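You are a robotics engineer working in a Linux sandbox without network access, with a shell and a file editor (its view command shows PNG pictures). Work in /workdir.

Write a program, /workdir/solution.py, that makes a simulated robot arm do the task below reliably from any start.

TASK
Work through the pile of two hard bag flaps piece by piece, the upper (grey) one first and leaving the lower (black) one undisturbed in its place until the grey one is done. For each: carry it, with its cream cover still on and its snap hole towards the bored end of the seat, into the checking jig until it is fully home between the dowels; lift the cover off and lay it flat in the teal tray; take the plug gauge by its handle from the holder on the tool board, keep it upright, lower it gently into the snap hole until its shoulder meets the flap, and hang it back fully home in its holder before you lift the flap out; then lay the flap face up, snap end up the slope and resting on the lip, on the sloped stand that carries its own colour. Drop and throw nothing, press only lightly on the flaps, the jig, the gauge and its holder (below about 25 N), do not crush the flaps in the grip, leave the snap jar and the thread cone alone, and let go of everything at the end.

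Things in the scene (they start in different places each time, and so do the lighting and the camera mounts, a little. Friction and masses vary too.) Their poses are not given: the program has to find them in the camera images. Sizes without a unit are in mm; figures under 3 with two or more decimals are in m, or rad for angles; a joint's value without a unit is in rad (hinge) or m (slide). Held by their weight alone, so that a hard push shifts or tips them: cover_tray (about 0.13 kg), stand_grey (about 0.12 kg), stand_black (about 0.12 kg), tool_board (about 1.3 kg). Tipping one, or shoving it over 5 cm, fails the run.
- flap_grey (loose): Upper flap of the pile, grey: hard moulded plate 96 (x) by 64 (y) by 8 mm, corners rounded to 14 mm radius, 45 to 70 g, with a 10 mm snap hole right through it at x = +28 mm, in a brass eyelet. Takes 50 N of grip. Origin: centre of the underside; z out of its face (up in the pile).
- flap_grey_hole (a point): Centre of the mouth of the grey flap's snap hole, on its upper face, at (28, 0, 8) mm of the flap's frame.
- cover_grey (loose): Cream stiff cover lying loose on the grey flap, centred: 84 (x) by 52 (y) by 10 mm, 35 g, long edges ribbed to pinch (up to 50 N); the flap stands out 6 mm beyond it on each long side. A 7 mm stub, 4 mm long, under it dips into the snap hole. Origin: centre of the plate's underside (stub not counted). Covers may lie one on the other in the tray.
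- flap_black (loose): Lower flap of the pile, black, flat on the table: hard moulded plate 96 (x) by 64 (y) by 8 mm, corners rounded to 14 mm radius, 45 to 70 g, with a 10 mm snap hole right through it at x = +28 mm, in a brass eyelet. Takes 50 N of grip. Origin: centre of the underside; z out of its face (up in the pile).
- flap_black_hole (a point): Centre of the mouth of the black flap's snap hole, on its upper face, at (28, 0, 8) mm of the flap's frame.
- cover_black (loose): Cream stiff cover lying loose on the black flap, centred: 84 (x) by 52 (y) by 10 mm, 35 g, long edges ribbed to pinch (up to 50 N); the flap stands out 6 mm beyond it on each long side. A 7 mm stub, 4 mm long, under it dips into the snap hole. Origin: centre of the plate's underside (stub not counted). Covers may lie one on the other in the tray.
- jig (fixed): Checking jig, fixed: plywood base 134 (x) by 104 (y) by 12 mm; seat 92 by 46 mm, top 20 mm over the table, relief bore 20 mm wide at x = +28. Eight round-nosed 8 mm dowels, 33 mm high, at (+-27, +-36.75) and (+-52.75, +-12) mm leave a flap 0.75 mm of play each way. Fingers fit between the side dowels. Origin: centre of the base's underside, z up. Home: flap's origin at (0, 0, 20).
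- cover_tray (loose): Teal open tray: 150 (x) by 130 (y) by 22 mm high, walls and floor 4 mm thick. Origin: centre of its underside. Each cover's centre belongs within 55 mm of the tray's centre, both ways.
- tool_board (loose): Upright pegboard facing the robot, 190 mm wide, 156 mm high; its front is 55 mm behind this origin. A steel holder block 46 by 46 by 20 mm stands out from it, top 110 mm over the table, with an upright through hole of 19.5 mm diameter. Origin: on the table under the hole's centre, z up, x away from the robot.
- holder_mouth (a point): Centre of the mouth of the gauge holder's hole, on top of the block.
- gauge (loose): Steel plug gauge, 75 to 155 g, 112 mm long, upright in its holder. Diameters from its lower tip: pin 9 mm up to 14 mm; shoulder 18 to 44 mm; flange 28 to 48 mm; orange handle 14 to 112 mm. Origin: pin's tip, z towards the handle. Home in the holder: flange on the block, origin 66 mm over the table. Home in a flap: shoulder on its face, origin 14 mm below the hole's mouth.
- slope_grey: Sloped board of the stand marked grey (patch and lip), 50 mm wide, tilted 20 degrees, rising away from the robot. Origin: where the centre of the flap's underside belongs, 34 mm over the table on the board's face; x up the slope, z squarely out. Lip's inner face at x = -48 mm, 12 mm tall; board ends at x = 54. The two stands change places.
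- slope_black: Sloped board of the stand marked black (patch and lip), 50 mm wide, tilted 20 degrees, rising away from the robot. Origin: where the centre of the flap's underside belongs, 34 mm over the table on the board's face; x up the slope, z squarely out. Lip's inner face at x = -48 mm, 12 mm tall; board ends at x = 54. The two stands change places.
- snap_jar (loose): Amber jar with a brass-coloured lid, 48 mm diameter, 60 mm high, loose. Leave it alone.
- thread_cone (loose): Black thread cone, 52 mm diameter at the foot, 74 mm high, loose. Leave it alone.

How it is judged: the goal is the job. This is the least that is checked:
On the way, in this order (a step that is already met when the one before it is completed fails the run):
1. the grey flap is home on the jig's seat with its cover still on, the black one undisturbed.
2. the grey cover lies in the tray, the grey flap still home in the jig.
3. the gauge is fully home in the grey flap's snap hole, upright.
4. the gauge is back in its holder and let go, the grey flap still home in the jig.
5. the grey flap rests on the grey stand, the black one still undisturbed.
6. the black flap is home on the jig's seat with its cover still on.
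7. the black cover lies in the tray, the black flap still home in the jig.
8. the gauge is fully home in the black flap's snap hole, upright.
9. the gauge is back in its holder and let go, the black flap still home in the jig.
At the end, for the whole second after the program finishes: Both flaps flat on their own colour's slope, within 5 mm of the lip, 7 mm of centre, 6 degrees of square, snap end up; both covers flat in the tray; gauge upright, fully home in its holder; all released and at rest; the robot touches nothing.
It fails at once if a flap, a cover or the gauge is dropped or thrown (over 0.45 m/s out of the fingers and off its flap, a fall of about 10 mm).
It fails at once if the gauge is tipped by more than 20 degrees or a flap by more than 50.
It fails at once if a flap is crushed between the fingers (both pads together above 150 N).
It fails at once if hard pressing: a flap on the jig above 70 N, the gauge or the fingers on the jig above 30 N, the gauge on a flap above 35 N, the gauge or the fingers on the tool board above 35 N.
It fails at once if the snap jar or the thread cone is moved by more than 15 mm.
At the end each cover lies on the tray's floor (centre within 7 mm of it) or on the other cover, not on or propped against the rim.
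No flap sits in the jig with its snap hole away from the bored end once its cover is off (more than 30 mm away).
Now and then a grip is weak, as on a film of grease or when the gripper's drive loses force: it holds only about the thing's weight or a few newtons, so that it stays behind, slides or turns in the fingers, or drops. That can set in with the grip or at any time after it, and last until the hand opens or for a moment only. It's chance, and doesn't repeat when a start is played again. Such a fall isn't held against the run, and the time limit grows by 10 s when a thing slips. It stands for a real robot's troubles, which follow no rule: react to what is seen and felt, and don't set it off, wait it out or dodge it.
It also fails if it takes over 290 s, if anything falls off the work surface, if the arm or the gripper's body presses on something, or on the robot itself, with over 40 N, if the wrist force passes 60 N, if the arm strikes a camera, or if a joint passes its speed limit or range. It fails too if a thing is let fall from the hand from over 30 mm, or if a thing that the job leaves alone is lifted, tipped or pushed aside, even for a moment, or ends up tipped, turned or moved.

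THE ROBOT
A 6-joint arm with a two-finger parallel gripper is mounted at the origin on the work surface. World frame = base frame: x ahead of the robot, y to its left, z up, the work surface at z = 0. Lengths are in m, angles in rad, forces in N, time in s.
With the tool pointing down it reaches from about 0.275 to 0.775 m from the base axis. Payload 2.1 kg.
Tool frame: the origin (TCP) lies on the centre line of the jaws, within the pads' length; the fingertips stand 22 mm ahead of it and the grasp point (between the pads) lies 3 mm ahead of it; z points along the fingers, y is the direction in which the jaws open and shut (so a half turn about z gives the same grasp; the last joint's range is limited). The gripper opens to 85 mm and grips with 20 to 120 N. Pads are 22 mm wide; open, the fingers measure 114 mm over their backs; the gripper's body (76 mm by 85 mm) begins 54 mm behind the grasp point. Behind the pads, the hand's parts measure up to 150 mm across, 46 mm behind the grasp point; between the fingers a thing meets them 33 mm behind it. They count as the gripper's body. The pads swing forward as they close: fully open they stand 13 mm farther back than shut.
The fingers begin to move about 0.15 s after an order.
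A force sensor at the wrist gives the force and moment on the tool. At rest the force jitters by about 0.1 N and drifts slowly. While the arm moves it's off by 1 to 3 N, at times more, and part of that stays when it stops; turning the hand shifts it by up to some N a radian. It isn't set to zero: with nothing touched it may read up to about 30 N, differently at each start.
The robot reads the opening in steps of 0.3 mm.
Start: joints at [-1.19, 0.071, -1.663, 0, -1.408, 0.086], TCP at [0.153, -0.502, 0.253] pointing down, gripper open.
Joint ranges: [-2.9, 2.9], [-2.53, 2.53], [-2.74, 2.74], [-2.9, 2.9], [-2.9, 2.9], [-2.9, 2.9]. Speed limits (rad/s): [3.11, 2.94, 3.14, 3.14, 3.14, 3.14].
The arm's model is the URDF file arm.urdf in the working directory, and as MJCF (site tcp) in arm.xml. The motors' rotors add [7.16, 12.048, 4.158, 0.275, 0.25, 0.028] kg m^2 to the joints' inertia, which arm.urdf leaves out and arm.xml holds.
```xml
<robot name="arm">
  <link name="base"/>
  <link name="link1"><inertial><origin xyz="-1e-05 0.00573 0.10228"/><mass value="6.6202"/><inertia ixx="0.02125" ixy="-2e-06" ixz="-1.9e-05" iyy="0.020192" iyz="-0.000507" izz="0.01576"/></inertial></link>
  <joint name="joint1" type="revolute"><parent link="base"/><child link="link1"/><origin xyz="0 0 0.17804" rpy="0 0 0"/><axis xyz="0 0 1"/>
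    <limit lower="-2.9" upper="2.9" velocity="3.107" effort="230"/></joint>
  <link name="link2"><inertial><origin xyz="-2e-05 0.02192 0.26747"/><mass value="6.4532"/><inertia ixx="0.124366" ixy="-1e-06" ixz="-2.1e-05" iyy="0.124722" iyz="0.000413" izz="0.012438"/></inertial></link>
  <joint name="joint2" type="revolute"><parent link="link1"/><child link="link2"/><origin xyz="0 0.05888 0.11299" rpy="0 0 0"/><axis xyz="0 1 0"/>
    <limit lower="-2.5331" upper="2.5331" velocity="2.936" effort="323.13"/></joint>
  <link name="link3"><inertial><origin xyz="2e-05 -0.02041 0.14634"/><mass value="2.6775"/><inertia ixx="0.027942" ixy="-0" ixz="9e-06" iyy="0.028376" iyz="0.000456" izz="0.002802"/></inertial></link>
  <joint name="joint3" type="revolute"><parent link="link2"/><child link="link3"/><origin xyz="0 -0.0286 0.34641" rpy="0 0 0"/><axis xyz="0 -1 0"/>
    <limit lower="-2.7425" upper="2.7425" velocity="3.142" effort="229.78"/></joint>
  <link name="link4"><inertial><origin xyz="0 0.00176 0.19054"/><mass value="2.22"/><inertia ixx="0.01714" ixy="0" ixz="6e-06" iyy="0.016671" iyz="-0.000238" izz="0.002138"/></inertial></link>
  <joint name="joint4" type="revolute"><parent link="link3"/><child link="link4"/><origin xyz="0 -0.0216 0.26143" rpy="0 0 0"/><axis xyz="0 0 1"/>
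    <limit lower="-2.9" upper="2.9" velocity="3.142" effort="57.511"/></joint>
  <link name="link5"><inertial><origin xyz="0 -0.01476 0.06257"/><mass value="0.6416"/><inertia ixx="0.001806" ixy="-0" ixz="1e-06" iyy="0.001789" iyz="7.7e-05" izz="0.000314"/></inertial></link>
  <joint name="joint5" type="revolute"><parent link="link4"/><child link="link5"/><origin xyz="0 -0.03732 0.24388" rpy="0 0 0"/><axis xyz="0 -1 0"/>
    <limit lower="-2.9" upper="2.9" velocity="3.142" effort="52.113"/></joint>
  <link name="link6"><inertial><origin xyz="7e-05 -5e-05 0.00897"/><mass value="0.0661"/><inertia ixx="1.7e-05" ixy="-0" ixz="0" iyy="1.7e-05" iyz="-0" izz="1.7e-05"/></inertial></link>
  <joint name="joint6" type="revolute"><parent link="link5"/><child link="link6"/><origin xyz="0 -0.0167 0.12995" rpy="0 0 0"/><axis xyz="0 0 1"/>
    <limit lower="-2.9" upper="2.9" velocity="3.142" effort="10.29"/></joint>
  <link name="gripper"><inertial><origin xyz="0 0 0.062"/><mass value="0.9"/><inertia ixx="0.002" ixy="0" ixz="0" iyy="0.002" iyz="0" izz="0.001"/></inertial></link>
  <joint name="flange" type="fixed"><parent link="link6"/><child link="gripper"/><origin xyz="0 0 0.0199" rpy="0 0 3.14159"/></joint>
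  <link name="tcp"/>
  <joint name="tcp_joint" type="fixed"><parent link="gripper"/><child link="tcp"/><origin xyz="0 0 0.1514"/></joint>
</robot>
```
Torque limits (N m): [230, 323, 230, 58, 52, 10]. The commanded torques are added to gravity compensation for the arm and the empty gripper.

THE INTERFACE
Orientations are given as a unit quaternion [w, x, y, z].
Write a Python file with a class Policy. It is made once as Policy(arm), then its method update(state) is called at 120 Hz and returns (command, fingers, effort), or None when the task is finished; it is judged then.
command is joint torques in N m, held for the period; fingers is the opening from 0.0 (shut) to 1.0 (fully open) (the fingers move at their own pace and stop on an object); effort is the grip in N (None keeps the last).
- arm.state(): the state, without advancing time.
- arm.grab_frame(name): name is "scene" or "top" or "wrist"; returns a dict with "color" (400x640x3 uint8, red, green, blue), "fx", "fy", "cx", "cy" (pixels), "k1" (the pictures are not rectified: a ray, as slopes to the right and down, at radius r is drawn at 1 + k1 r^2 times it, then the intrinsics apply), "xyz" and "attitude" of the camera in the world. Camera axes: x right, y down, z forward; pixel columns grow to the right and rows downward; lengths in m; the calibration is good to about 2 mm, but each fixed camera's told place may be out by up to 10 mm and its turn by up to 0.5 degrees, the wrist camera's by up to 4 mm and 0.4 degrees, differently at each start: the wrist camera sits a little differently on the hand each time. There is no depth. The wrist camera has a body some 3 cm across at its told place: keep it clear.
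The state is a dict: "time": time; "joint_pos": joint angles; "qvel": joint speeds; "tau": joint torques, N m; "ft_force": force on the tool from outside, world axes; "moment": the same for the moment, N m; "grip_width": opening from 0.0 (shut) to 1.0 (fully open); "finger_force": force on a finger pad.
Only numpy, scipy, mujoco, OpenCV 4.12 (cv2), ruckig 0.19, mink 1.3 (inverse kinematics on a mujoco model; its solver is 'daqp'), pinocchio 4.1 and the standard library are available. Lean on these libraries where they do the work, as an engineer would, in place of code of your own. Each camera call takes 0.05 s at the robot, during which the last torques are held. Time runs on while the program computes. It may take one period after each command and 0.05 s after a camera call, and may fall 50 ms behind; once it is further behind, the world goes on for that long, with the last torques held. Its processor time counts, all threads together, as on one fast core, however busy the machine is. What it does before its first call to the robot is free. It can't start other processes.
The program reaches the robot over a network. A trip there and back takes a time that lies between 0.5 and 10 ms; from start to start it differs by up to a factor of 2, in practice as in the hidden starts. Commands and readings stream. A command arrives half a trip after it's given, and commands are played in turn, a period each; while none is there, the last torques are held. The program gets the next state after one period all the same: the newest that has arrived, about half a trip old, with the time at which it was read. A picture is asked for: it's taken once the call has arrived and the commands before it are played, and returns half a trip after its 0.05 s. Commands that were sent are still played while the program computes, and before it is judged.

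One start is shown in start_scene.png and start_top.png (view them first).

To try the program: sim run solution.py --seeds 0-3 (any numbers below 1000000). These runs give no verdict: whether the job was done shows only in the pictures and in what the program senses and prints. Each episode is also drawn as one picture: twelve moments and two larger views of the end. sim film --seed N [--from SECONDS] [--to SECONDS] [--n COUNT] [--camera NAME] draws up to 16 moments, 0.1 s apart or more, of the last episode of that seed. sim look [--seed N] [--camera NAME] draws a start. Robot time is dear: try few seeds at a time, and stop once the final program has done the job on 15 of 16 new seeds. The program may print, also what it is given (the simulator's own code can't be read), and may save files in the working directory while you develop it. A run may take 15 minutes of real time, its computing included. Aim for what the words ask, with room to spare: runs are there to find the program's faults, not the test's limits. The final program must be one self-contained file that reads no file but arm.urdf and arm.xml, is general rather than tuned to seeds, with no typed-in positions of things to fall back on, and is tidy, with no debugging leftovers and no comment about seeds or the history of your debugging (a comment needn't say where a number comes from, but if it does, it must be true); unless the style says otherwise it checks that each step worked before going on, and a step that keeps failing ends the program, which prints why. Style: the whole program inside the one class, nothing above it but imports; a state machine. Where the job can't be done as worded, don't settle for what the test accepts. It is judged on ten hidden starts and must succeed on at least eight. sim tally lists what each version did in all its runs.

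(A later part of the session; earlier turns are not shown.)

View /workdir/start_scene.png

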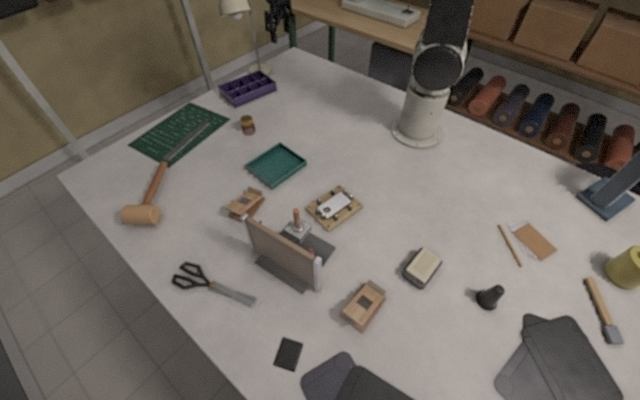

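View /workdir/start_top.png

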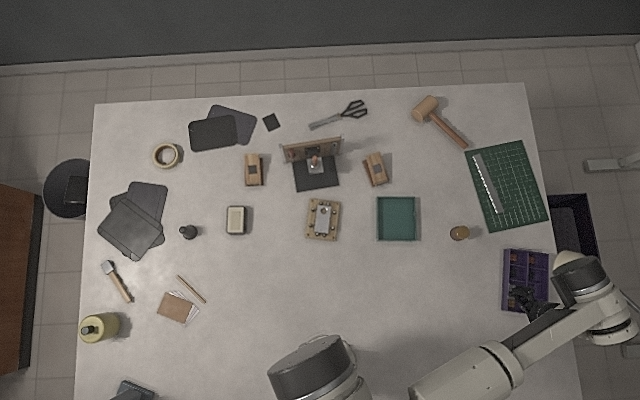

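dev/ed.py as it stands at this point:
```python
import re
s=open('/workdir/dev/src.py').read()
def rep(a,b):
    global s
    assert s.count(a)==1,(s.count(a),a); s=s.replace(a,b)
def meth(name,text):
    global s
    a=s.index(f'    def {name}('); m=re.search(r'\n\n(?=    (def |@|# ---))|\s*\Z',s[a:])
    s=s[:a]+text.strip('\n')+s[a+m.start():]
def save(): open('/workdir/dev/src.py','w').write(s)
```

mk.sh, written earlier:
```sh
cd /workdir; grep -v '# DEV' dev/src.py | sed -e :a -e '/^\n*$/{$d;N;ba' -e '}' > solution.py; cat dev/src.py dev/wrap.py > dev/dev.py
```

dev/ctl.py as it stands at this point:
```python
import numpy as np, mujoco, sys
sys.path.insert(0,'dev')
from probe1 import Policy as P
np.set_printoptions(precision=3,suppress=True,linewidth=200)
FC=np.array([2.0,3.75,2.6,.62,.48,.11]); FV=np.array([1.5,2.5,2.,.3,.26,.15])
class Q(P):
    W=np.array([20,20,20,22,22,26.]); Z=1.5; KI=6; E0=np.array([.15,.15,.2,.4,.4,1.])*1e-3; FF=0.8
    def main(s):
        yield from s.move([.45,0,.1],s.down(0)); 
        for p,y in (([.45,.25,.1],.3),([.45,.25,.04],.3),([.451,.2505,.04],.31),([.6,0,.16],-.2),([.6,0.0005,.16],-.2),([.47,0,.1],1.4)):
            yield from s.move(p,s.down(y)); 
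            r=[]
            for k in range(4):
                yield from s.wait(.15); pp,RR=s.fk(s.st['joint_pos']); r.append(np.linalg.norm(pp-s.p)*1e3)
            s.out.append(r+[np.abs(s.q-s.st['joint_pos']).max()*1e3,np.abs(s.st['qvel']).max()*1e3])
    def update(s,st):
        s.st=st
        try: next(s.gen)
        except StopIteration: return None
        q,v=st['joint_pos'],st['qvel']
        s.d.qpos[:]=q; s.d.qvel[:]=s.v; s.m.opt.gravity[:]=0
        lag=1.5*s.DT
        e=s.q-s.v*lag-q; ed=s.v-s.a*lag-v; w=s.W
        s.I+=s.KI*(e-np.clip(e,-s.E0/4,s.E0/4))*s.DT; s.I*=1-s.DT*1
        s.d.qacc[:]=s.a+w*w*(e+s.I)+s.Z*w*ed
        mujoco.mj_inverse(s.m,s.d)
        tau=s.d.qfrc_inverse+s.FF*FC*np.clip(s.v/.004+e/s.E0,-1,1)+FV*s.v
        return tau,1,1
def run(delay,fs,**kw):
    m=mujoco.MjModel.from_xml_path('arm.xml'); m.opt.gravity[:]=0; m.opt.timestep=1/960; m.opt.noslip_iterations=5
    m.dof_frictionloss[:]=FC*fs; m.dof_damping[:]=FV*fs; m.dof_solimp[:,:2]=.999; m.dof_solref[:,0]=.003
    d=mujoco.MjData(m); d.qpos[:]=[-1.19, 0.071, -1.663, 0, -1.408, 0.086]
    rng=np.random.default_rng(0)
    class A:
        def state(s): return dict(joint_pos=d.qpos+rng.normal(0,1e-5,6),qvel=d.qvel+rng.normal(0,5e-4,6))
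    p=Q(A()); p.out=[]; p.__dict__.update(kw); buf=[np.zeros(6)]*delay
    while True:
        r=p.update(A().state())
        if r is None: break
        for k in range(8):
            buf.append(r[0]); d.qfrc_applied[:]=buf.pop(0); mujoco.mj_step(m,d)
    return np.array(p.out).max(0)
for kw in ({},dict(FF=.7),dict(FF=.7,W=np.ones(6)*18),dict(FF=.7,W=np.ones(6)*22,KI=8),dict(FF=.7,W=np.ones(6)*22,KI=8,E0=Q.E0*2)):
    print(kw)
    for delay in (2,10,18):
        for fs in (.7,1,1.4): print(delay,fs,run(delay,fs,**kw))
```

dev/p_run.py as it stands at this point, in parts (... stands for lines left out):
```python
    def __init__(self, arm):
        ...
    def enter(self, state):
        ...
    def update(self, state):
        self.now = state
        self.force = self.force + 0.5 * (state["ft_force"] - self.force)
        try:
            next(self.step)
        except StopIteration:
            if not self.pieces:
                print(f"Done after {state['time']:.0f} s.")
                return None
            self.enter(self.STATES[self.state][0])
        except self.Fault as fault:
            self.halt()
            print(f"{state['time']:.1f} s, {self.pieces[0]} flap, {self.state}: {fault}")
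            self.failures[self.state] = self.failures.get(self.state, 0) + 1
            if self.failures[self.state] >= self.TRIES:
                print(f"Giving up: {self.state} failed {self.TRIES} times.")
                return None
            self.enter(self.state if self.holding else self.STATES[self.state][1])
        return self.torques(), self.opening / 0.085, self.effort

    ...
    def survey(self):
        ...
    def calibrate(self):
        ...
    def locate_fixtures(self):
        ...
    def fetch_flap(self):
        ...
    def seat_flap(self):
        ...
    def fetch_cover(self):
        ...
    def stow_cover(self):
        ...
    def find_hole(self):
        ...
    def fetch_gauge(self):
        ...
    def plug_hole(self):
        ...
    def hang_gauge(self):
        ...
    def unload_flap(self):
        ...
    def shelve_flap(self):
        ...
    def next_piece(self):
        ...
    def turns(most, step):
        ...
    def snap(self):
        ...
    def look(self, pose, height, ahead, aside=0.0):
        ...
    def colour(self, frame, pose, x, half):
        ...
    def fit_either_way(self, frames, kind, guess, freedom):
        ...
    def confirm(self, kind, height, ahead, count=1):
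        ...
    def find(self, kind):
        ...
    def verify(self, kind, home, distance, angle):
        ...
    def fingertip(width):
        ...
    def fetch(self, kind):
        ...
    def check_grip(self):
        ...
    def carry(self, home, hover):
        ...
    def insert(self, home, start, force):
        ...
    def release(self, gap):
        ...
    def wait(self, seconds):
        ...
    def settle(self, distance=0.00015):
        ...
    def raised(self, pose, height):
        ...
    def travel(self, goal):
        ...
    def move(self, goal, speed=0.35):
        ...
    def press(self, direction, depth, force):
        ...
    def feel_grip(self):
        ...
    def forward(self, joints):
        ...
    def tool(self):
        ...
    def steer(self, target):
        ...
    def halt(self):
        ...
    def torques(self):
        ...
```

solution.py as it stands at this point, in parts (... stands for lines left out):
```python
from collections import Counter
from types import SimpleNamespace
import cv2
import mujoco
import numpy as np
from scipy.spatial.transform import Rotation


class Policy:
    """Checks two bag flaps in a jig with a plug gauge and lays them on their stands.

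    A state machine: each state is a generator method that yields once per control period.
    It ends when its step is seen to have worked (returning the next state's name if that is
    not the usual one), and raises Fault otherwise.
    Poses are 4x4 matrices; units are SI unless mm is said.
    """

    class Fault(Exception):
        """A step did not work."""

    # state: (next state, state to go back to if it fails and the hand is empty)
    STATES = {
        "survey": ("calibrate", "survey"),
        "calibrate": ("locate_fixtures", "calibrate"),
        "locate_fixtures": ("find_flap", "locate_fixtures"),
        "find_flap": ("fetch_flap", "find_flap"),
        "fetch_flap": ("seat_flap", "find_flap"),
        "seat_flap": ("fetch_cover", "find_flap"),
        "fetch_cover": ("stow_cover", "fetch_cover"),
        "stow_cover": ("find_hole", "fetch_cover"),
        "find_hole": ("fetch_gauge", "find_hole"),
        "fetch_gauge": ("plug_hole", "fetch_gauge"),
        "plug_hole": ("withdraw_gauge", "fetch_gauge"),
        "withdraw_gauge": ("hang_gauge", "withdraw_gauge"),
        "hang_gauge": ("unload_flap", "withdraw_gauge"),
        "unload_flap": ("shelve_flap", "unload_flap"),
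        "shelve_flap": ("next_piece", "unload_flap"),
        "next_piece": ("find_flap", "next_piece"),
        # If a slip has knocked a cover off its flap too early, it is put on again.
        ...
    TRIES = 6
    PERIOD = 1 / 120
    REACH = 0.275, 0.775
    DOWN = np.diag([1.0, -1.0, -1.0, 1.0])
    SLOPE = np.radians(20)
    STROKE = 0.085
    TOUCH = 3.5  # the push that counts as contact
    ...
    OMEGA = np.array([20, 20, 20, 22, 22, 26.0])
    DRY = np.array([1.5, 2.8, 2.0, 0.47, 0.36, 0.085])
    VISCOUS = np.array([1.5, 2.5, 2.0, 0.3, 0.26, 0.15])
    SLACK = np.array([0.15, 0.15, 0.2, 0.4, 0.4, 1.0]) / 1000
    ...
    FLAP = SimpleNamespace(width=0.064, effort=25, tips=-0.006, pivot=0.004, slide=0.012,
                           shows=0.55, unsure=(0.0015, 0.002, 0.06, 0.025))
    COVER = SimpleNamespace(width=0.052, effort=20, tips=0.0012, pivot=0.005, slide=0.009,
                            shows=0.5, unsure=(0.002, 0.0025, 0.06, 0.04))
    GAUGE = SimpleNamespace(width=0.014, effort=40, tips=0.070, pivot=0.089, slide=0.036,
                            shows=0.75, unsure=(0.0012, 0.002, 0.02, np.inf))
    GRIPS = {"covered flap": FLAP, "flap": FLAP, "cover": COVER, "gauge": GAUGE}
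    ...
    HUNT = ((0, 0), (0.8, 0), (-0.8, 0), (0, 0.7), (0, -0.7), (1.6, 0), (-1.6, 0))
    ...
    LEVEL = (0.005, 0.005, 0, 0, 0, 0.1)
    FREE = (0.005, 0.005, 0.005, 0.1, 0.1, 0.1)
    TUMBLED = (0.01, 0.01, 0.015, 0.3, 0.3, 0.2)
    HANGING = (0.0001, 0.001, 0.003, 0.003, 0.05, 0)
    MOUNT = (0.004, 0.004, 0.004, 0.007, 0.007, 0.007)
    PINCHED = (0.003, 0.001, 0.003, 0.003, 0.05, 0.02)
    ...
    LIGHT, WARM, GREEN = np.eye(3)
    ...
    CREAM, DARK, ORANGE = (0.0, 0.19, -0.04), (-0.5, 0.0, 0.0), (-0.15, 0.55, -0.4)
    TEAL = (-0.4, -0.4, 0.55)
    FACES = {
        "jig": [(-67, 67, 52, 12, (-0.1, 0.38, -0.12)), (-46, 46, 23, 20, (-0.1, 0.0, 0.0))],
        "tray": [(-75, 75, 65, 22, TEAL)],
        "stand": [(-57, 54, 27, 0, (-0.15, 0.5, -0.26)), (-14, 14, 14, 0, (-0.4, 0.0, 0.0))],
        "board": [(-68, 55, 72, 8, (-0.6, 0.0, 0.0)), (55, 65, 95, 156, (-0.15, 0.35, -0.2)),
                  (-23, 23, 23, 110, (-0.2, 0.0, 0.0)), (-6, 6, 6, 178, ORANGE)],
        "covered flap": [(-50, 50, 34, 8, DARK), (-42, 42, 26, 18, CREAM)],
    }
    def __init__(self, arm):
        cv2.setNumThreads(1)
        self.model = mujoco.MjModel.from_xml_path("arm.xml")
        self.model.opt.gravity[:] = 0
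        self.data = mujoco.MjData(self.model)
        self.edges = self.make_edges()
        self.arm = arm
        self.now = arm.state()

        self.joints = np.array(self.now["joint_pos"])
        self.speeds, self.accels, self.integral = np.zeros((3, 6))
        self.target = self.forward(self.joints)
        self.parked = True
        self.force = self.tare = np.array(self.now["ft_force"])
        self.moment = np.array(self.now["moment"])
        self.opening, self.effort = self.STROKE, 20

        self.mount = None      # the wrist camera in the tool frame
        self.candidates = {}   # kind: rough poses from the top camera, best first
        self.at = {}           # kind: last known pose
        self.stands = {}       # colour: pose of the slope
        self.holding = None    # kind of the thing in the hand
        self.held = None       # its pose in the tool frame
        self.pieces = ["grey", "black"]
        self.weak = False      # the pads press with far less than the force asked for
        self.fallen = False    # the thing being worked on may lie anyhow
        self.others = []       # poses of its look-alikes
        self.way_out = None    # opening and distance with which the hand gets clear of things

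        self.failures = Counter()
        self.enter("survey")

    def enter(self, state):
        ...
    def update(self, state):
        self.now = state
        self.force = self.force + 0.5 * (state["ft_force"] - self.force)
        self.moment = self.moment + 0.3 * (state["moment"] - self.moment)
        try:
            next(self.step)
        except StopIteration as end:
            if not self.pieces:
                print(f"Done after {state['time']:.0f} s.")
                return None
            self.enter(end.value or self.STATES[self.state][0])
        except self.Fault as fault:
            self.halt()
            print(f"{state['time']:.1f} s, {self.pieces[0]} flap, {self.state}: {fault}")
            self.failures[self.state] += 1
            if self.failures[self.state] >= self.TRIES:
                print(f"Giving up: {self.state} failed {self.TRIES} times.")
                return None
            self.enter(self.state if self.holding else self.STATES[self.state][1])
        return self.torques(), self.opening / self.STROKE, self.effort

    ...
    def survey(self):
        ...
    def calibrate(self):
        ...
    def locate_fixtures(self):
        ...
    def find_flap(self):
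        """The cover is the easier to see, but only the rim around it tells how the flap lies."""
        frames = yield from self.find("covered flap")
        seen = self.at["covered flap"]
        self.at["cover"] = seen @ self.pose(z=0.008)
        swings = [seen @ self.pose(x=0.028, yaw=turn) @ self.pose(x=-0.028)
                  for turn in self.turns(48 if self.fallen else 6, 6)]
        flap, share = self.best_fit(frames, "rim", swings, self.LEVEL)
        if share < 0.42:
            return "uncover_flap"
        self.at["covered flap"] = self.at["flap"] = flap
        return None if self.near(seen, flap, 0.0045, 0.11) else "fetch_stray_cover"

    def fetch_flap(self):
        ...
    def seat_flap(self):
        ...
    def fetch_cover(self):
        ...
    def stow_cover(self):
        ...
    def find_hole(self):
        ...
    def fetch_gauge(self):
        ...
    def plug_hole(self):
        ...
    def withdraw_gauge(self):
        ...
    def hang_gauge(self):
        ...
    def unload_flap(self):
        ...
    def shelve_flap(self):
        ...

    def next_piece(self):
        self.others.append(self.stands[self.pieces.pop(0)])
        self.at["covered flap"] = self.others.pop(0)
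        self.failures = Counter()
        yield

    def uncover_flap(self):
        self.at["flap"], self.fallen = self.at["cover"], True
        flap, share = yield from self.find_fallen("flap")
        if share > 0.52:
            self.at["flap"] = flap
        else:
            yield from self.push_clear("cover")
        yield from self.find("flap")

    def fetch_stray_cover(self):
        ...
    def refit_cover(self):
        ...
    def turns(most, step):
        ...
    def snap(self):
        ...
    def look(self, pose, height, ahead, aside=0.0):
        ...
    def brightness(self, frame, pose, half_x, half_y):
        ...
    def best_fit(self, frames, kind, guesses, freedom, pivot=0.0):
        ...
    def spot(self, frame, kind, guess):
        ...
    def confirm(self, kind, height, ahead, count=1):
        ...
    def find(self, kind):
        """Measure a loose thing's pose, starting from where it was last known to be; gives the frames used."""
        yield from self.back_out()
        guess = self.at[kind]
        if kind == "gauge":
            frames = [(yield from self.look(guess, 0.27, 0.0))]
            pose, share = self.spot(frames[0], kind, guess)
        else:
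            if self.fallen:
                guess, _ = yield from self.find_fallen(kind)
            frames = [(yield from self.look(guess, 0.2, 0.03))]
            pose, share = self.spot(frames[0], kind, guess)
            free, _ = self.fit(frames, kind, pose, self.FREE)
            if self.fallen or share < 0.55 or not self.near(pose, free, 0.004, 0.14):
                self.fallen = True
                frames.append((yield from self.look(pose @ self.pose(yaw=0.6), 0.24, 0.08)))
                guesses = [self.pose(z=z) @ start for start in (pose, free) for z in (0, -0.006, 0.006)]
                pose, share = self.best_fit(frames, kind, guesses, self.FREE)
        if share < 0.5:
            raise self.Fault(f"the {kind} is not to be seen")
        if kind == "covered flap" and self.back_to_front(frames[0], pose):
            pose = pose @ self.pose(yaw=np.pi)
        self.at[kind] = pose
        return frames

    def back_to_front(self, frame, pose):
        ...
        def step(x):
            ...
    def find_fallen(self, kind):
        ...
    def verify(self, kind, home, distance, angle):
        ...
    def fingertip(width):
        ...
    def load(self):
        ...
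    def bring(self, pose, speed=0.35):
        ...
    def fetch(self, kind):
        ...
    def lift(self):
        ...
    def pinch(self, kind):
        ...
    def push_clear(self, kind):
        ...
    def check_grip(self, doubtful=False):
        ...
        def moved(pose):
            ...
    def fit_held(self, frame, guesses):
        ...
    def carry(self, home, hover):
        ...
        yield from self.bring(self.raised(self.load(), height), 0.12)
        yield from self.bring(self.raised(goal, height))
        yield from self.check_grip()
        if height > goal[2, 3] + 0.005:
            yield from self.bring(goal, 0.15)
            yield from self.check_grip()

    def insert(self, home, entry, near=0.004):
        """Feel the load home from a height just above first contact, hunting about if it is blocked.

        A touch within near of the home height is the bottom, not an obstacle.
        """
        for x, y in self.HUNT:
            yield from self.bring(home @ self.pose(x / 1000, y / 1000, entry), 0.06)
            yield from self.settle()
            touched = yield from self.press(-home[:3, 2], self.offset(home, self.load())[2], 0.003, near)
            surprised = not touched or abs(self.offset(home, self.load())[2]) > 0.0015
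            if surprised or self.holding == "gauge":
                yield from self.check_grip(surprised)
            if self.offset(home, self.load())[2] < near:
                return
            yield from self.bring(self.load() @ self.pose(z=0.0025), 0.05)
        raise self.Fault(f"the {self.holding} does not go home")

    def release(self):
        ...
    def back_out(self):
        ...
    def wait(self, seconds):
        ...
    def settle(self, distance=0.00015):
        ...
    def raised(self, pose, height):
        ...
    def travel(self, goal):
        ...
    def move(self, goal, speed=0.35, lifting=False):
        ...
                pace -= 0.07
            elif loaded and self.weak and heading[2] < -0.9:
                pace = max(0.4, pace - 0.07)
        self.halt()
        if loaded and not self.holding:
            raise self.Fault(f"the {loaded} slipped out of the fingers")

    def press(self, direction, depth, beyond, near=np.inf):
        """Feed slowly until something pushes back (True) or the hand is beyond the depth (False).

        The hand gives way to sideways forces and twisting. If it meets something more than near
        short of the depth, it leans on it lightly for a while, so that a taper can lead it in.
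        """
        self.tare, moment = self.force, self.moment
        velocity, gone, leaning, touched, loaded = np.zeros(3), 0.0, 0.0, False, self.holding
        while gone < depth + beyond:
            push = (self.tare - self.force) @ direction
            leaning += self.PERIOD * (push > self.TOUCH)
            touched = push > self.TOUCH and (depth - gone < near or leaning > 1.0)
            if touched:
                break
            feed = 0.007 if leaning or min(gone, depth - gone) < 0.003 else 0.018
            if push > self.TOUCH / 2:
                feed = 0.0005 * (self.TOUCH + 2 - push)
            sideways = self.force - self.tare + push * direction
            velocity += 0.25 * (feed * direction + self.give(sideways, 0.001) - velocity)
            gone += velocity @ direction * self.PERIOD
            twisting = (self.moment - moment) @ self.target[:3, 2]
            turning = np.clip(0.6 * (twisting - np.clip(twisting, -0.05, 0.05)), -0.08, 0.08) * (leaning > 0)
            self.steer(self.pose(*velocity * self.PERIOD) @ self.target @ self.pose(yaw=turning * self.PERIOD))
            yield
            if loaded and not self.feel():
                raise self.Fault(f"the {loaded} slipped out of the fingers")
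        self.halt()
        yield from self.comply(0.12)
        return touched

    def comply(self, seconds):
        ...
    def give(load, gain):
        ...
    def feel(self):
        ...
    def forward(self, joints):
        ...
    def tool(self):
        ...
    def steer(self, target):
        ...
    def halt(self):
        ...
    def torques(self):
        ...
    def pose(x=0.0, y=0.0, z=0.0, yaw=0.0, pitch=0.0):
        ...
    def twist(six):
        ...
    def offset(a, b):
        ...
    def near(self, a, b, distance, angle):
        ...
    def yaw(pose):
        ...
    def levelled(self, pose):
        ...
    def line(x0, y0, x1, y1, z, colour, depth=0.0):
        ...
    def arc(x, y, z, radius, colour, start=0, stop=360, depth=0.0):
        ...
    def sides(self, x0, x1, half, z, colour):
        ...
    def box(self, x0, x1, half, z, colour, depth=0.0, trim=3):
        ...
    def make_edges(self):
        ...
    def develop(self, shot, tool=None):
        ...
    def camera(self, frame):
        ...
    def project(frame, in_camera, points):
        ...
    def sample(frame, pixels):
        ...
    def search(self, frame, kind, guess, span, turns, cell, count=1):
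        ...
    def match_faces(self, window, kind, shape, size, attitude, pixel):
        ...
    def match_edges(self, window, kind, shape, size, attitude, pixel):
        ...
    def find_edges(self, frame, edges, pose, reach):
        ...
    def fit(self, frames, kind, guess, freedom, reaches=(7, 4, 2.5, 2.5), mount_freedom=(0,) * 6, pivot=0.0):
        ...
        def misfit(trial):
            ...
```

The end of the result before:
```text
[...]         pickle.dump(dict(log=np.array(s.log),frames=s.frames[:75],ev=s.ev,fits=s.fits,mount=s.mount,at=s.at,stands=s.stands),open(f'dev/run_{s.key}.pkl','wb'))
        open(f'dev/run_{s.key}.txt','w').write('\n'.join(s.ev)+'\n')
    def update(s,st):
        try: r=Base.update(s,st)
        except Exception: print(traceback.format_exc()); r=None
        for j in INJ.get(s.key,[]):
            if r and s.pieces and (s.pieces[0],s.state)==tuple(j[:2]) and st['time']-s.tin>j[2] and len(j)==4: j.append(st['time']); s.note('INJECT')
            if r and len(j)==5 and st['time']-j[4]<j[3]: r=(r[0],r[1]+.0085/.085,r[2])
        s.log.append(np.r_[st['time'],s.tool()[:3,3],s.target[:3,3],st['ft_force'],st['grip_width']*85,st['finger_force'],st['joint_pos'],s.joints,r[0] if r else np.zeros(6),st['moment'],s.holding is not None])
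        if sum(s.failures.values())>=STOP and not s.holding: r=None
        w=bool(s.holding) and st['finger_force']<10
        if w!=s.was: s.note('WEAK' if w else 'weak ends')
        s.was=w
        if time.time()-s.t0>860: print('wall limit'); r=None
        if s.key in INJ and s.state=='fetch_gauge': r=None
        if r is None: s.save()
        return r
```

```bash
cd /workdir; echo '{}' > dev/inj.txt; ls dev dev/b5; grep -h "best#.* rim" dev/b5/*.txt dev/run_*.txt | sort -u | head -60; sim tally
```

```text
dev:
b1
b2
b3
b4
b5
ctl.py
dev.py
ed.py
f0.pkl
inj.txt
mk.sh
off.py
p1.pkl
p_head.py
p_run.py
p_see.py
p_shapes.py
probe0.py
probe1.py
probe2.py
run_0.25272.pkl
run_0.25272.txt
run_0.26084.pkl
run_0.26084.txt
run_0.27980.pkl
run_0.27980.txt
run_0.28505.pkl
run_0.28505.txt
run_a.pkl
src.py
t1.py
t10.py
t11.py
t2.py
t3.py
t4.py
t5.py
t6.py
t7.py
t8.py
t9.py
top_0.24165.pkl
top_0.24586.pkl
top_0.24774.pkl
top_0.25272.pkl
top_0.25789.pkl
top_0.26080.pkl
top_0.26084.pkl
top_0.26832.pkl
top_0.27336.pkl
top_0.27980.pkl
top_0.28329.pkl
top_0.28505.pkl
u.py
v.py
wk.py
wrap.py

dev/b5:
run_0.25272.pkl
run_0.25272.txt
run_0.26084.pkl
run_0.26084.txt
run_0.27980.pkl
run_0.27980.txt
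run_0.28505.pkl
run_0.28505.txt
101.38 best#473 [49, 50] rim 0.65 [278.63 -50.3    1.63  69.37  -3.34   0.13]
101.66 best#480 [48, 49] rim 0.92 [346.34 206.77   0.33   6.46  -0.32   1.95]
110.27 best#489 [55, 56] rim 0.60 [486.26 108.41   6.04  -4.29  -0.29 -11.03]
15.81 best#26 [12] rim 0.96 [446.46 249.99  18.   -18.67   0.     0.  ]
15.92 best#26 [12] rim 0.91 [483.82 237.31  18.    11.41   0.     0.  ]
153.59 best#870 [68, 69] rim 0.30 [497.52 -17.69  24.24   5.    -4.53   0.97]
16.09 best#26 [12] rim 0.87 [487.84 232.35  18.   -14.13   0.     0.  ]
16.97 best#26 [12] rim 0.97 [456.4  279.12  18.    11.46   0.     0.  ]
165.72 best#929 [72, 73] rim 0.37 [450.14 -21.31  23.83   5.1   -3.68   4.33]
22.26 best#100 [15] rim 0.96 [456.46 279.03  18.    11.18   0.     0.  ]
23.08 best#73 [15, 16] rim 0.47 [444.59 141.42  -0.99  51.38   0.08   1.4 ]
23.96 best#106 [16, 17] rim 0.62 [477.52  18.58  20.52  -9.97  -0.37   2.26]
26.01 best#99 [18, 19] rim 0.20 [459.67   6.82   1.91  -5.4   -2.83   1.2 ]
29.31 best#147 [18, 19] rim 0.45 [454.53 202.07   1.66   2.37   0.94   4.98]
38.87 best#117 [18, 19] rim 0.47 [378.48  59.41  -0.57  51.26  -0.58   0.86]
45.64 best#249 [28, 29] rim 0.43 [455.79 201.8    3.4    0.69  -2.03   4.96]
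54.31 best#161 [21, 22] rim 0.24 [315.23 -18.36  -1.23  51.45  -8.32   5.58]
55.13 best#293 [31, 32] rim 0.43 [454.87 202.32   1.9    3.74  -3.48   4.22]
71.40 best#337 [34, 35] rim 0.35 [350.46 195.28   1.51   4.53  -3.84   2.49]
72.13 best#246 [28, 29] rim 0.30 [251.96 -97.36  -0.76  50.37  -7.42   4.8 ]
96.92 best#409 [50, 51] rim 0.67 [483.03 103.78   7.38  -4.97   1.71 -12.4 ]
versions 1-3: 14 runs
version 4, dev/probe2.py: 12 runs, on seeds 0-11; peak wrist force 0 N, highest fall 0 mm, largest shift of a thing to be left alone 0 mm
version 5, dev/dev.py: 1 runs, on seeds 1; peak wrist force 11 N, highest fall 0 mm, largest shift of a thing to be left alone 0 mm
version 6, dev/dev.py: 1 runs, on seeds 1; peak wrist force 52 N, highest fall 4 mm, largest shift of a thing to be left alone 0 mm
version 7, dev/dev.py: 1 runs, on seeds 1; peak wrist force 20 N, highest fall 0 mm, largest shift of a thing to be left alone 0 mm
version 8, dev/dev.py: 1 runs, on seeds 1; peak wrist force 8 N, highest fall 0 mm, largest shift of a thing to be left alone 0 mm
version 9, dev/dev.py: 1 runs, on seeds 1; peak wrist force 18 N, highest fall 3 mm, largest shift of a thing to be left alone 0 mm
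version 10, dev/dev.py: 4 runs, on seeds 2-5; peak wrist force 26 N, highest fall 0 mm, largest shift of a thing to be left alone 0 mm
version 11, dev/dev.py: 4 runs, on seeds 6-9; peak wrist force 28 N, highest fall 21 mm, largest shift of a thing to be left alone 0 mm
version 12, dev/dev.py: 4 runs, on seeds 8-11; peak wrist force 14 N, highest fall 28 mm, largest shift of a thing to be left alone 0 mm
version 13, dev/dev.py: 4 runs, on seeds 8-11; peak wrist force 14 N, highest fall 24 mm, largest shift of a thing to be left alone 0 mm
version 14, dev/dev.py: 4 runs, on seeds 8-11; peak wrist force 2 N, highest fall 0 mm, largest shift of a thing to be left alone 0 mm
version 15, dev/dev.py: 4 runs, on seeds 8-11; peak wrist force 14 N, highest fall 22 mm, largest shift of a thing to be left alone 0 mm
The program as it stands hasn't run.
```

```bash
cd /workdir/dev; rm -f run_0.*; python3 - <<'E'
import ed; from ed import *
rep('''    It ends when its step is seen to have worked (returning the next state's name if that is
    not the usual one), and raises Fault otherwise.
''','''    It ends when its step is seen or felt to have worked, and raises Fault otherwise.
''')
rep('''        """A step did not work."""
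''','''        """A step did not work; remedy names the state that puts it right, if the usual one will not."""

        def __init__(self, reason, remedy=None):
            super().__init__(reason)
            self.remedy = remedy
''')
rep("except StopIteration as end:","except StopIteration:")
rep("self.enter(end.value or self.STATES[self.state][0])","self.enter(self.STATES[self.state][0])")
rep("self.enter(self.state if self.holding else self.STATES[self.state][1])","self.enter(self.state if self.holding else fault.remedy or self.STATES[self.state][1])")
rep('''        self.stands = {}       # colour: pose of the slope
''','''        self.stands = {}       # colour: home of that flap on its slope
        self.seat = None       # home of a flap in the jig
        self.berth = None      # home of the next cover in the tray
        self.holder = None     # home of the gauge in its holder
        self.hole = None       # home of the gauge in the snap hole
''')
rep('''        if share < 0.42:
            return "uncover_flap"
        self.at["covered flap"] = self.at["flap"] = flap
        return None if self.near(seen, flap, 0.0045, 0.11) else "fetch_stray_cover"
''','''        if share < 0.5:
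            if self.fallen:
                raise self.Fault("the cover has come off the flap", "uncover_flap")
            flap = seen
        self.at["covered flap"] = self.at["flap"] = flap
        if not self.near(seen, flap, 0.0045, 0.11):
            raise self.Fault("the cover lies askew on the flap", "fetch_stray_cover")
''')
rep('''        if share < 0.5:
            raise self.Fault(f"the {kind} is not to be seen")''','''        if share < (0.55 if kind == "cover" else 0.5):
            raise self.Fault(f"the {kind} is not to be seen")''')
rep("def insert(self, home, entry, near=0.004):","def insert(self, home, entry, margin=0.004):")
rep("A touch within near of the home","A touch within the margin of the home")
rep("[2], 0.003, near)","[2], 0.003, margin)")
rep("[2] < near:","[2] < margin:")
rep("def press(self, direction, depth, beyond, near=np.inf):","def press(self, direction, depth, beyond, margin=np.inf):")
rep('''If it meets something more than near
        short of the depth, it leans''','''If it meets something more than the margin
        short of the depth, it leans''')
rep("depth - gone < near or","depth - gone < margin or")
rep('''    def uncover_flap(self):
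''','''    def uncover_flap(self):
        """Find the flap near its stray cover, pushing the cover off if that hides it."""
''')
save()
E
sh mk.sh; cd ..; python3 -m pyflakes solution.py 2>&1 | head; awk 'length>120' solution.py; time sim run dev/dev.py --seeds 100-103
```

```text
seed 100: ran (111.87 s, 1.14 s of it while the program computed)
  peaks (forces smoothed over 0.04 s; joint_speed as a share of its limit): {'wrist_N': 8.15, 'joint_speed': 0.63}
  printed:
    key 0.27520
    Done after 111 s.
seed 101: ran (113.02 s, 1.83 s of it while the program computed)
  peaks (forces smoothed over 0.04 s; joint_speed as a share of its limit): {'wrist_N': 8.14, 'joint_speed': 0.63}
  printed:
    key 0.26078
    40.1 s, grey flap, fetch_gauge: the grip on the gauge was unsound, so it was put back
    Done after 112 s.
seed 102: ran (107.82 s, 1.42 s of it while the program computed)
  peaks (forces smoothed over 0.04 s; joint_speed as a share of its limit): {'wrist_N': 8.19, 'joint_speed': 0.63}
  printed:
    key 0.25913
    Done after 106 s.
seed 103: ran (107.31 s, 0.68 s of it while the program computed)
  peaks (forces smoothed over 0.04 s; joint_speed as a share of its limit): {'wrist_N': 8.08, 'joint_speed': 0.63}
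  printed:
    key 0.26731
    Done after 106 s.
seed 100 drawn, picture: /workdir/pics/film_59_100.png
seed 101 drawn, picture: /workdir/pics/film_59_101.png
seed 102 drawn, picture: /workdir/pics/film_59_102.png
seed 103 drawn, picture: /workdir/pics/film_59_103.png
4 run

real	5m38.106s
user	0m0.055s
sys	0m0.028s
```

View /workdir/pics/film_59_100.png

```bash
cd /workdir; cat dev/run_0.27520.txt | cut -c1-170
```

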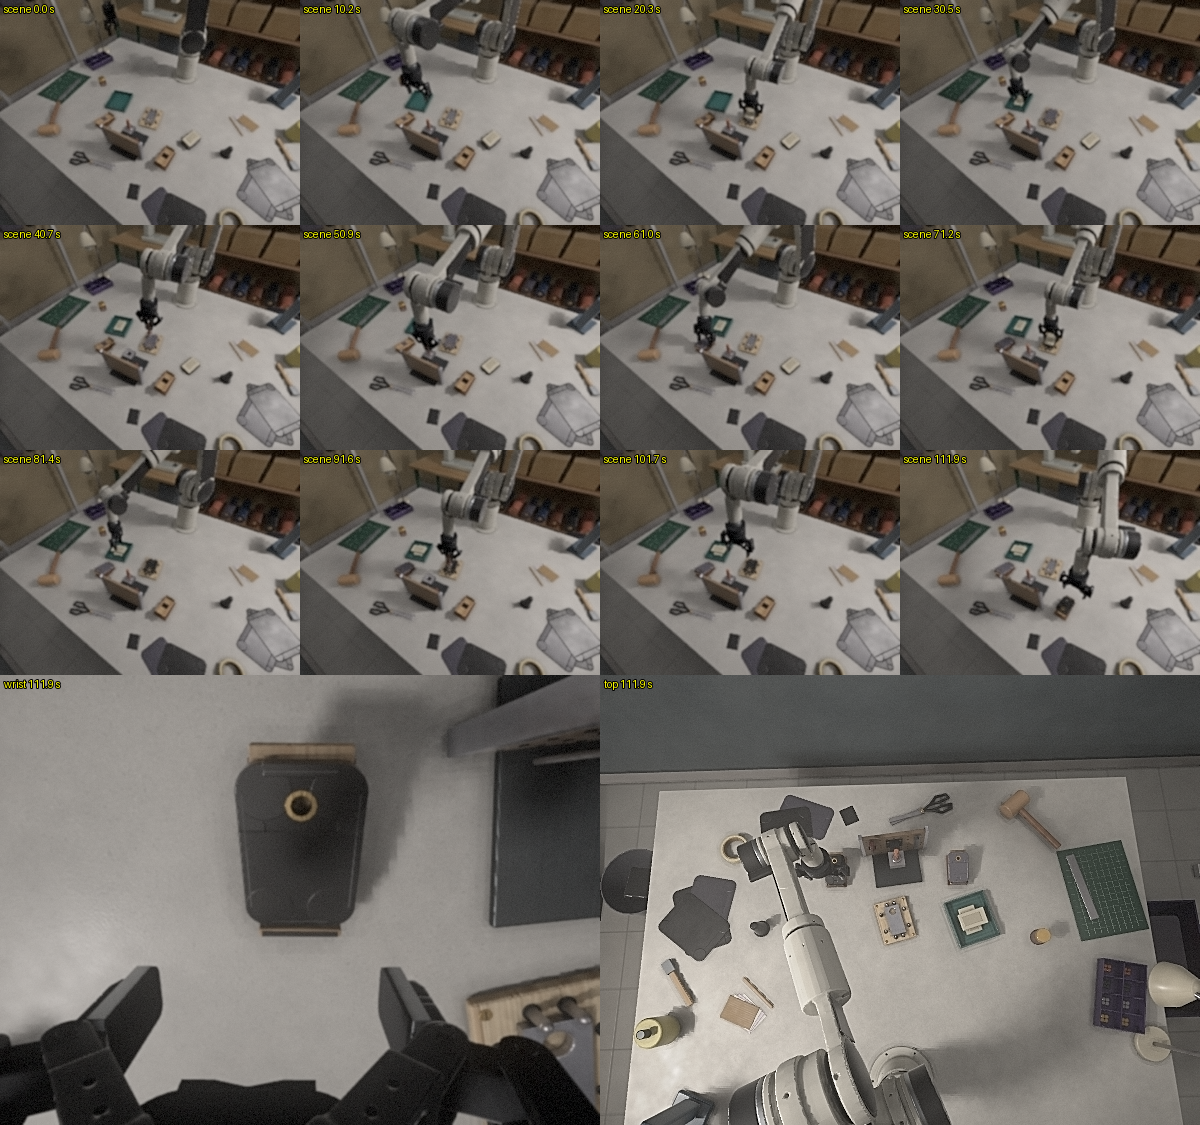

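```text
0.00 == survey  wall 0
0.69 == calibrate  wall 9
8.89 best#2 [4] jig 0.85 [465.76   7.28   0.    14.03   0.     0.  ]
8.89 fit#3 [2, 3, 4, 5, 6] jig 0.82 [468.73   5.82   0.    14.33   0.     0.  ] d [ 2.53 -2.14  0.    0.    0.    5.31]
8.89 == locate_fixtures  wall 37
9.79 best#6 [7] gauge 1.00 [639.17  -5.51  66.     9.     0.     0.  ]
10.78 best#9 [8] stand 0.80 [ 629.1  -198.54   34.      0.95  -20.      0.  ]
12.23 best#12 [9] stand 0.88 [633.05 190.42  34.    -0.24 -20.     0.  ]
12.23 shades [0.75 0.49]
13.95 best#15 [10] tray 0.89 [ 464.42 -233.41    0.     17.08    0.      0.  ]
15.89 best#18 [11] covered flap 0.92 [481.62 255.63  18.   -18.29   0.     0.  ]
15.89 == find_flap  wall 54
16.49 best#21 [12] covered flap 0.85 [481.75 255.72  18.   -18.3    0.     0.  ]
16.49 fit#22 [12] covered flap 0.87 [481.76 256.04  17.11 -18.3   -0.14   1.18] d [-0.09  0.3  -0.89 20.52 -2.46 -0.05]
16.49 best#26 [12] rim 0.85 [481.61 255.77  18.   -18.37   0.     0.  ]
16.49 == fetch_flap  wall 56
18.96 best#28 [13] held covered flap 0.77 [481.72 255.5   40.42 -18.5   -0.86  -0.01]
18.96 fit#29 [13] rim 0.55 [481.78 255.83  40.42 -18.91  -0.86  -0.01] d [-0.05  0.33  0.   -0.11  0.   -7.24]
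18.96    inhand [  0.24   0.13  -1.54  -0.04 -15.32  -9.48]
18.96 == seat_flap  wall 66
20.48 best#31 [14] held covered flap 0.92 [468.8    5.88  40.98  13.88  -0.07   0.  ]
20.48 fit#32 [14] rim 0.58 [468.78   5.9   40.98  14.23  -0.07   0.  ] d [-0.01  0.02  0.    0.01  0.    6.  ]
20.48    inhand [ 0.08 -0.01 -1.04  0.13 -1.45 -0.84]
22.30 press left -0.13 True lean 0.01
23.90 best#35 [15] covered flap 0.85 [468.75   5.93  20.    14.18   0.     0.  ]
23.90 fit#36 [15] covered flap 0.88 [468.6    6.61  18.64  14.16  -0.47   2.99] d [ 0.02  0.69 -1.36 52.1  -8.25 -0.08]
23.90 == fetch_cover  wall 81
24.38 best#39 [16] cover 0.83 [468.86   5.97  28.    14.13   0.     0.  ]
24.38 fit#40 [16] cover 0.83 [468.56   6.1   26.12  14.11   0.01   2.01] d [-0.26  0.2  -1.88 35.1   0.25 -0.47]
26.79 best#42 [17] held cover 0.66 [469.47   5.83  49.02  14.42   1.41   0.01]
26.79    inhand [ 0.71 -0.32 -0.95 -0.04 24.13  4.88]
26.79 == stow_cover  wall 92
28.23 best#44 [18] held cover 0.85 [ 463.64 -229.62   48.92   17.5    -1.56   -0.02]
28.23    inhand [ 0.67 -0.19 -1.12  0.36 29.91  7.74]
28.88 best#46 [19] held cover 0.79 [ 463.72 -229.67   13.79   17.46   -1.6    -0.02]
28.88    inhand [ 0.82 -0.17 -0.69  0.18 29.06  6.73]
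30.45 press left -3.06 False lean 0.00
30.60 best#48 [20] held cover 0.80 [ 463.94 -229.64    5.45   17.46   -1.65   -0.02]
30.60    inhand [ 0.66 -0.14  2.08  0.   28.04  6.97]
30.60 MOVED IN HAND
32.17 best#51 [21] cover 0.82 [ 463.21 -229.47    6.4    17.     -3.27   -0.  ]
32.17 fit#52 [21] cover 0.82 [ 462.97 -229.45    4.84   17.01   -3.29    0.87] d [-0.32  0.08 -1.55 15.2  -0.32  0.1 ]
32.17 == find_hole  wall 113
33.85 best#55 [22] flap 0.81 [468.69   5.93  20.    14.49   0.     0.  ]
33.85 fit#56 [22] flap 0.86 [468.61   5.96  18.87  14.45   0.51   0.33] d [-0.06  0.04 -1.13  5.83  8.95 -0.65]
33.85 == fetch_gauge  wall 118
35.48 best#59 [23] gauge 1.00 [639.23  -5.23  66.     9.     0.     0.  ]
38.66 best#61 [24] held gauge 0.84 [639.24  -5.27 118.85   9.     0.01   0.02]
38.66 fit#62 [24] grooves 0.84 [639.36  -5.22 118.84   9.    -0.07   0.03] d [ 0.13  0.03 -0.01  0.19 -1.43  0.  ]
38.66    inhand [ 0.11 -0.11 -1.13  0.43 -1.26  0.  ]
38.66 == plug_hole  wall 130
39.61 best#64 [25] held gauge 0.81 [496.14  12.78 118.92   9.03  -0.14   0.01]
39.61 fit#65 [25] grooves 0.84 [495.96  12.45 118.98   9.03   0.01   0.01] d [-0.23 -0.29  0.06  0.1   2.56 -0.  ]
39.61    inhand [-0.   -0.48 -0.98  0.19 -0.06 -0.  ]
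42.23 best#67 [26] held gauge 0.69 [495.95  12.76  41.38   9.03  -0.08   0.01]
42.23 fit#68 [26] grooves 0.86 [495.96  12.75  41.39   9.03  -0.09   0.02] d [ 0.01 -0.02  0.01  0.18 -0.15 -0.  ]
42.23    inhand [ 0.13 -0.19  3.28  0.37 -1.58 -0.  ]
42.23 best#153 [26] held gauge 0.86 [496.13  12.77  34.11   9.03   0.11   0.02]
42.23 fit#154 [26] grooves 0.89 [495.99  12.75  34.24   9.03   0.2    0.03] d [-0.14  0.    0.13  0.2   1.58 -0.  ]
42.23    inhand [ 0.16 -0.19 -3.86  0.48  3.42 -0.02]
42.23 MOVED IN HAND
45.18 press left -0.24 True lean 0.01
45.34 best#156 [27] held gauge 0.82 [496.05  12.53  13.92   9.03  -0.1    0.01]
45.34 fit#157 [27] grooves 0.91 [496.08  12.53  13.93   9.03  -0.12   0.01] d [ 0.04 -0.    0.01  0.05 -0.43  0.  ]
45.34    inhand [ 0.18 -0.41 -0.01  0.4  -2.03 -0.  ]
45.34 == withdraw_gauge  wall 151
46.50 best#159 [28] held gauge 0.80 [495.79  12.69 119.6    9.03   0.02   0.  ]
46.50 fit#160 [28] grooves 0.90 [495.72  12.55 119.8    9.03   0.08   0.01] d [-0.09 -0.13  0.19  0.06  1.02 -0.  ]
46.50    inhand [-0.14 -0.38 -0.06  0.23  1.43  0.  ]
46.50 == hang_gauge  wall 154
47.44 best#162 [29] held gauge 0.86 [639.16  -5.86 119.75   8.98  -0.03   0.  ]
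47.44 fit#163 [29] grooves 0.85 [639.09  -5.92 119.91   8.98   0.02   0.01] d [-0.08 -0.05  0.16  0.04  0.9  -0.  ]
47.44    inhand [-0.06 -0.35 -0.21  0.44  0.59 -0.  ]
50.67 press left -0.21 True lean 0.01
50.83 best#165 [30] held gauge 0.86 [638.98  -5.93  65.7    8.98   0.17   0.  ]
50.83 fit#166 [30] grooves 0.85 [638.68  -5.87  65.73   8.98   0.35   0.01] d [-0.28  0.1   0.03  0.15  3.15  0.  ]
50.83    inhand [-0.55 -0.21 -0.22  0.52  6.13  0.  ]
52.63 best#169 [31] gauge 1.00 [638.9   -5.51  66.     9.     0.     0.  ]
52.63 == unload_flap  wall 169
54.25 best#172 [32] flap 0.82 [468.67   5.91  20.    14.51   0.     0.  ]
54.25 fit#173 [32] flap 0.86 [468.63   5.92  18.84  14.45   0.42  -0.14] d [-0.04  0.02 -1.16 -2.48  7.33 -1.09]
56.69 best#175 [33] held flap 0.73 [468.63   5.94  40.99  14.37   0.37   0.02]
56.69    inhand [ 0.09 -0.03 -0.96  0.29  6.15 -2.53]
56.69 == shelve_flap  wall 179
58.69 best#177 [34] held flap 0.73 [ 624.23 -198.67   52.5     0.8   -19.71    0.03]
58.69    inhand [-0.01 -0.04 -0.94 -0.51  4.49 -2.19]
60.67 press left 0.19 True lean 0.01
63.62 best#180 [35] flap 0.89 [ 629.03 -198.6    34.      0.67  -20.      0.  ]
63.62 fit#181 [35] flap 0.88 [ 628.92 -198.62   33.      0.6   -19.68   -0.87] d [ -0.44  -0.01  -0.9  -15.59   5.54  -1.19]
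63.62 == next_piece  wall 197
63.63 == find_flap  wall 197
66.86 best#184 [36] covered flap 0.82 [481.83 255.79   0.   -18.26   0.     0.  ]
66.86 fit#185 [36] covered flap 0.82 [481.97 256.1   -0.2  -18.34  -0.67   1.36] d [  0.03   0.33  -0.2   23.79 -11.74  -1.22]
66.86 best#189 [36] rim 0.81 [481.67 255.77   0.   -18.33   0.     0.  ]
66.86 == fetch_flap  wall 204
69.38 best#191 [37] held covered flap 0.63 [481.56 255.57  40.39 -18.32  -0.47  -0.02]
69.38 fit#192 [37] rim 0.37 [481.24 256.08  40.39 -18.88  -0.47  -0.02] d [-0.46  0.38  0.   -0.08  0.   -9.71]
69.38    inhand [ 0.06 -0.24 -1.58 -0.05 -8.49  0.16]
69.38 == seat_flap  wall 212
70.90 best#194 [38] held covered flap 0.85 [468.6    5.67  41.36  14.05   0.79  -0.01]
70.90 fit#195 [38] rim 0.63 [468.49   5.76  41.36  14.39   0.79  -0.01] d [-0.08  0.11 -0.   -0.08 -0.    5.92]
70.90    inhand [-0.22 -0.07 -0.65 -0.   13.47  1.94]
72.73 press left -0.18 True lean 0.01
74.31 best#198 [39] covered flap 0.84 [468.76   5.96  20.    14.11   0.     0.  ]
74.31 fit#199 [39] covered flap 0.85 [468.75   6.24  19.5   14.08  -0.65   1.32] d [  0.05   0.27  -0.5   23.07 -11.36  -0.43]
74.31 == fetch_cover  wall 224
74.78 best#202 [40] cover 0.82 [468.75   6.02  28.    14.08   0.     0.  ]
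74.78 fit#203 [40] cover 0.84 [468.43   6.08  25.81  14.09   0.15   1.89] d [-0.3   0.14 -2.19 33.01  2.7   0.17]
77.19 best#205 [41] held cover 0.68 [469.42   5.91  48.91  14.31   1.46  -0.  ]
77.19    inhand [ 0.75 -0.32 -1.08 -0.17 25.06  4.09]
77.19 == stow_cover  wall 234
78.88 best#207 [42] held cover 0.74 [ 464.29 -237.31   49.41  -72.61    1.46    3.27]
78.88    inhand [ 0.93 -0.17 -0.57  0.31 25.81  3.85]
79.53 best#209 [43] held cover 0.83 [ 464.34 -237.18   23.74  -72.61    2.25    3.28]
79.53    inhand [ 0.65 -0.2  -0.64  0.1  39.79  5.03]
80.70 press left -0.25 True lean 0.01
82.28 best#212 [44] cover 0.63 [ 464.66 -236.37   16.38  -72.97    0.      3.27]
82.28 fit#213 [44] cover 0.83 [ 464.78 -235.95   12.92  -73.03    0.66    6.63] d [-0.36  0.04 -3.47 58.61 11.47 -1.98]
82.28 == find_hole  wall 246
84.47 best#216 [45] flap 0.89 [468.71   5.86  20.    14.48   0.     0.  ]
84.47 fit#217 [45] flap 0.89 [468.59   5.85  18.46  14.32   1.08  -0.47] d [-0.12  0.02 -1.54 -8.24 18.88 -2.73]
84.47 == fetch_gauge  wall 252
86.10 best#220 [46] gauge 1.00 [638.88  -5.5   66.     8.99   0.     0.  ]
89.28 best#222 [47] held gauge 0.80 [639.14  -5.54 118.8    9.    -0.15  -0.  ]
89.28 fit#223 [47] grooves 0.81 [639.15  -5.62 118.86   9.    -0.15   0.  ] d [-0.   -0.08  0.06  0.06  0.   -0.  ]
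89.28    inhand [ 0.23 -0.24 -1.11  0.01 -2.62 -0.  ]
89.28 == plug_hole  wall 265
90.23 best#225 [48] held gauge 0.80 [496.09  12.59 118.87   9.03  -0.06   0.01]
90.23 fit#226 [48] grooves 0.84 [495.96  12.42 118.95   9.03   0.04   0.02] d [-0.15 -0.14  0.09  0.21  1.71 -0.  ]
90.23    inhand [-0.04 -0.43 -1.01  0.32  0.5  -0.  ]
91.42 best#228 [49] held gauge 0.91 [495.87  12.7   37.03   9.03  -0.06   0.  ]
91.42 fit#229 [49] grooves 0.92 [495.77  12.67  37.11   9.03   0.01   0.01] d [-0.11 -0.02  0.08  0.1   1.22 -0.  ]
91.42    inhand [-0.01 -0.16 -0.94  0.16 -0.01 -0.  ]
93.95 press left -0.18 True lean 0.01
94.10 best#231 [50] held gauge 0.82 [496.04  12.66  13.06   9.03  -0.12  -0.01]
94.10 fit#232 [50] grooves 0.89 [496.09  12.6   13.09   9.03  -0.15  -0.01] d [ 0.04 -0.06  0.03 -0.04 -0.48  0.  ]
94.10    inhand [ 0.22 -0.26 -0.88 -0.14 -2.54 -0.  ]
94.10 == withdraw_gauge  wall 277
95.26 best#234 [51] held gauge 0.83 [496.13  12.72 118.76   9.03  -0.19   0.  ]
95.26 fit#235 [51] grooves 0.85 [496.22  12.72 118.85   9.03  -0.25   0.  ] d [ 0.09 -0.01  0.1   0.01 -1.06 -0.  ]
95.26    inhand [ 0.38 -0.19 -0.99  0.02 -4.35  0.  ]
95.26 == hang_gauge  wall 280
96.20 best#237 [52] held gauge 0.85 [639.34  -5.37 118.88   8.98  -0.17  -0.01]
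96.20 fit#238 [52] grooves 0.85 [639.45  -5.31 118.84   8.98  -0.25  -0.01] d [ 0.12  0.04 -0.04  0.05 -1.31 -0.  ]
96.20    inhand [ 0.37  0.09 -1.27 -0.07 -4.05 -0.  ]
99.42 press left -0.11 True lean 0.01
99.57 best#240 [53] held gauge 0.88 [639.13  -5.63  64.94   8.97   0.01   0.01]
99.57 fit#241 [53] grooves 0.93 [638.95  -5.78  64.96   8.97   0.14   0.01] d [-0.2  -0.12  0.02  0.06  2.29 -0.  ]
99.57    inhand [-0.21 -0.28 -1.05  0.24  2.42 -0.  ]
101.53 best#244 [54] gauge 1.00 [639.09  -5.32  66.     9.     0.     0.  ]
101.53 == unload_flap  wall 295
103.15 best#247 [55] flap 0.89 [468.67   5.86  20.    14.46   0.     0.  ]
103.15 fit#248 [55] flap 0.87 [468.5    5.87  18.52  14.33   1.14  -0.05] d [-0.15  0.05 -1.48 -0.84 19.87 -2.2 ]
105.60 best#250 [56] held flap 0.75 [468.56   5.89  40.92  14.34   0.22   0.01]
105.60    inhand [ 0.04 -0.01 -1.04  0.06  3.55 -2.1 ]
105.60 == shelve_flap  wall 308
107.49 best#252 [57] held flap 0.65 [628.09 190.36  52.2   -0.28 -19.43   0.02]
107.49    inhand [-0.3  -0.05 -1.2   0.36  9.46 -0.59]
108.96 press left -0.14 True lean 0.01
110.55 best#255 [58] flap 0.91 [633.23 190.43  34.    -0.57 -20.     0.  ]
110.55 fit#256 [58] flap 0.91 [633.1  190.49  32.68  -0.54 -19.7    0.81] d [-0.57  0.06 -1.19 14.39  5.19  0.42]
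110.55 == next_piece  wall 319
```

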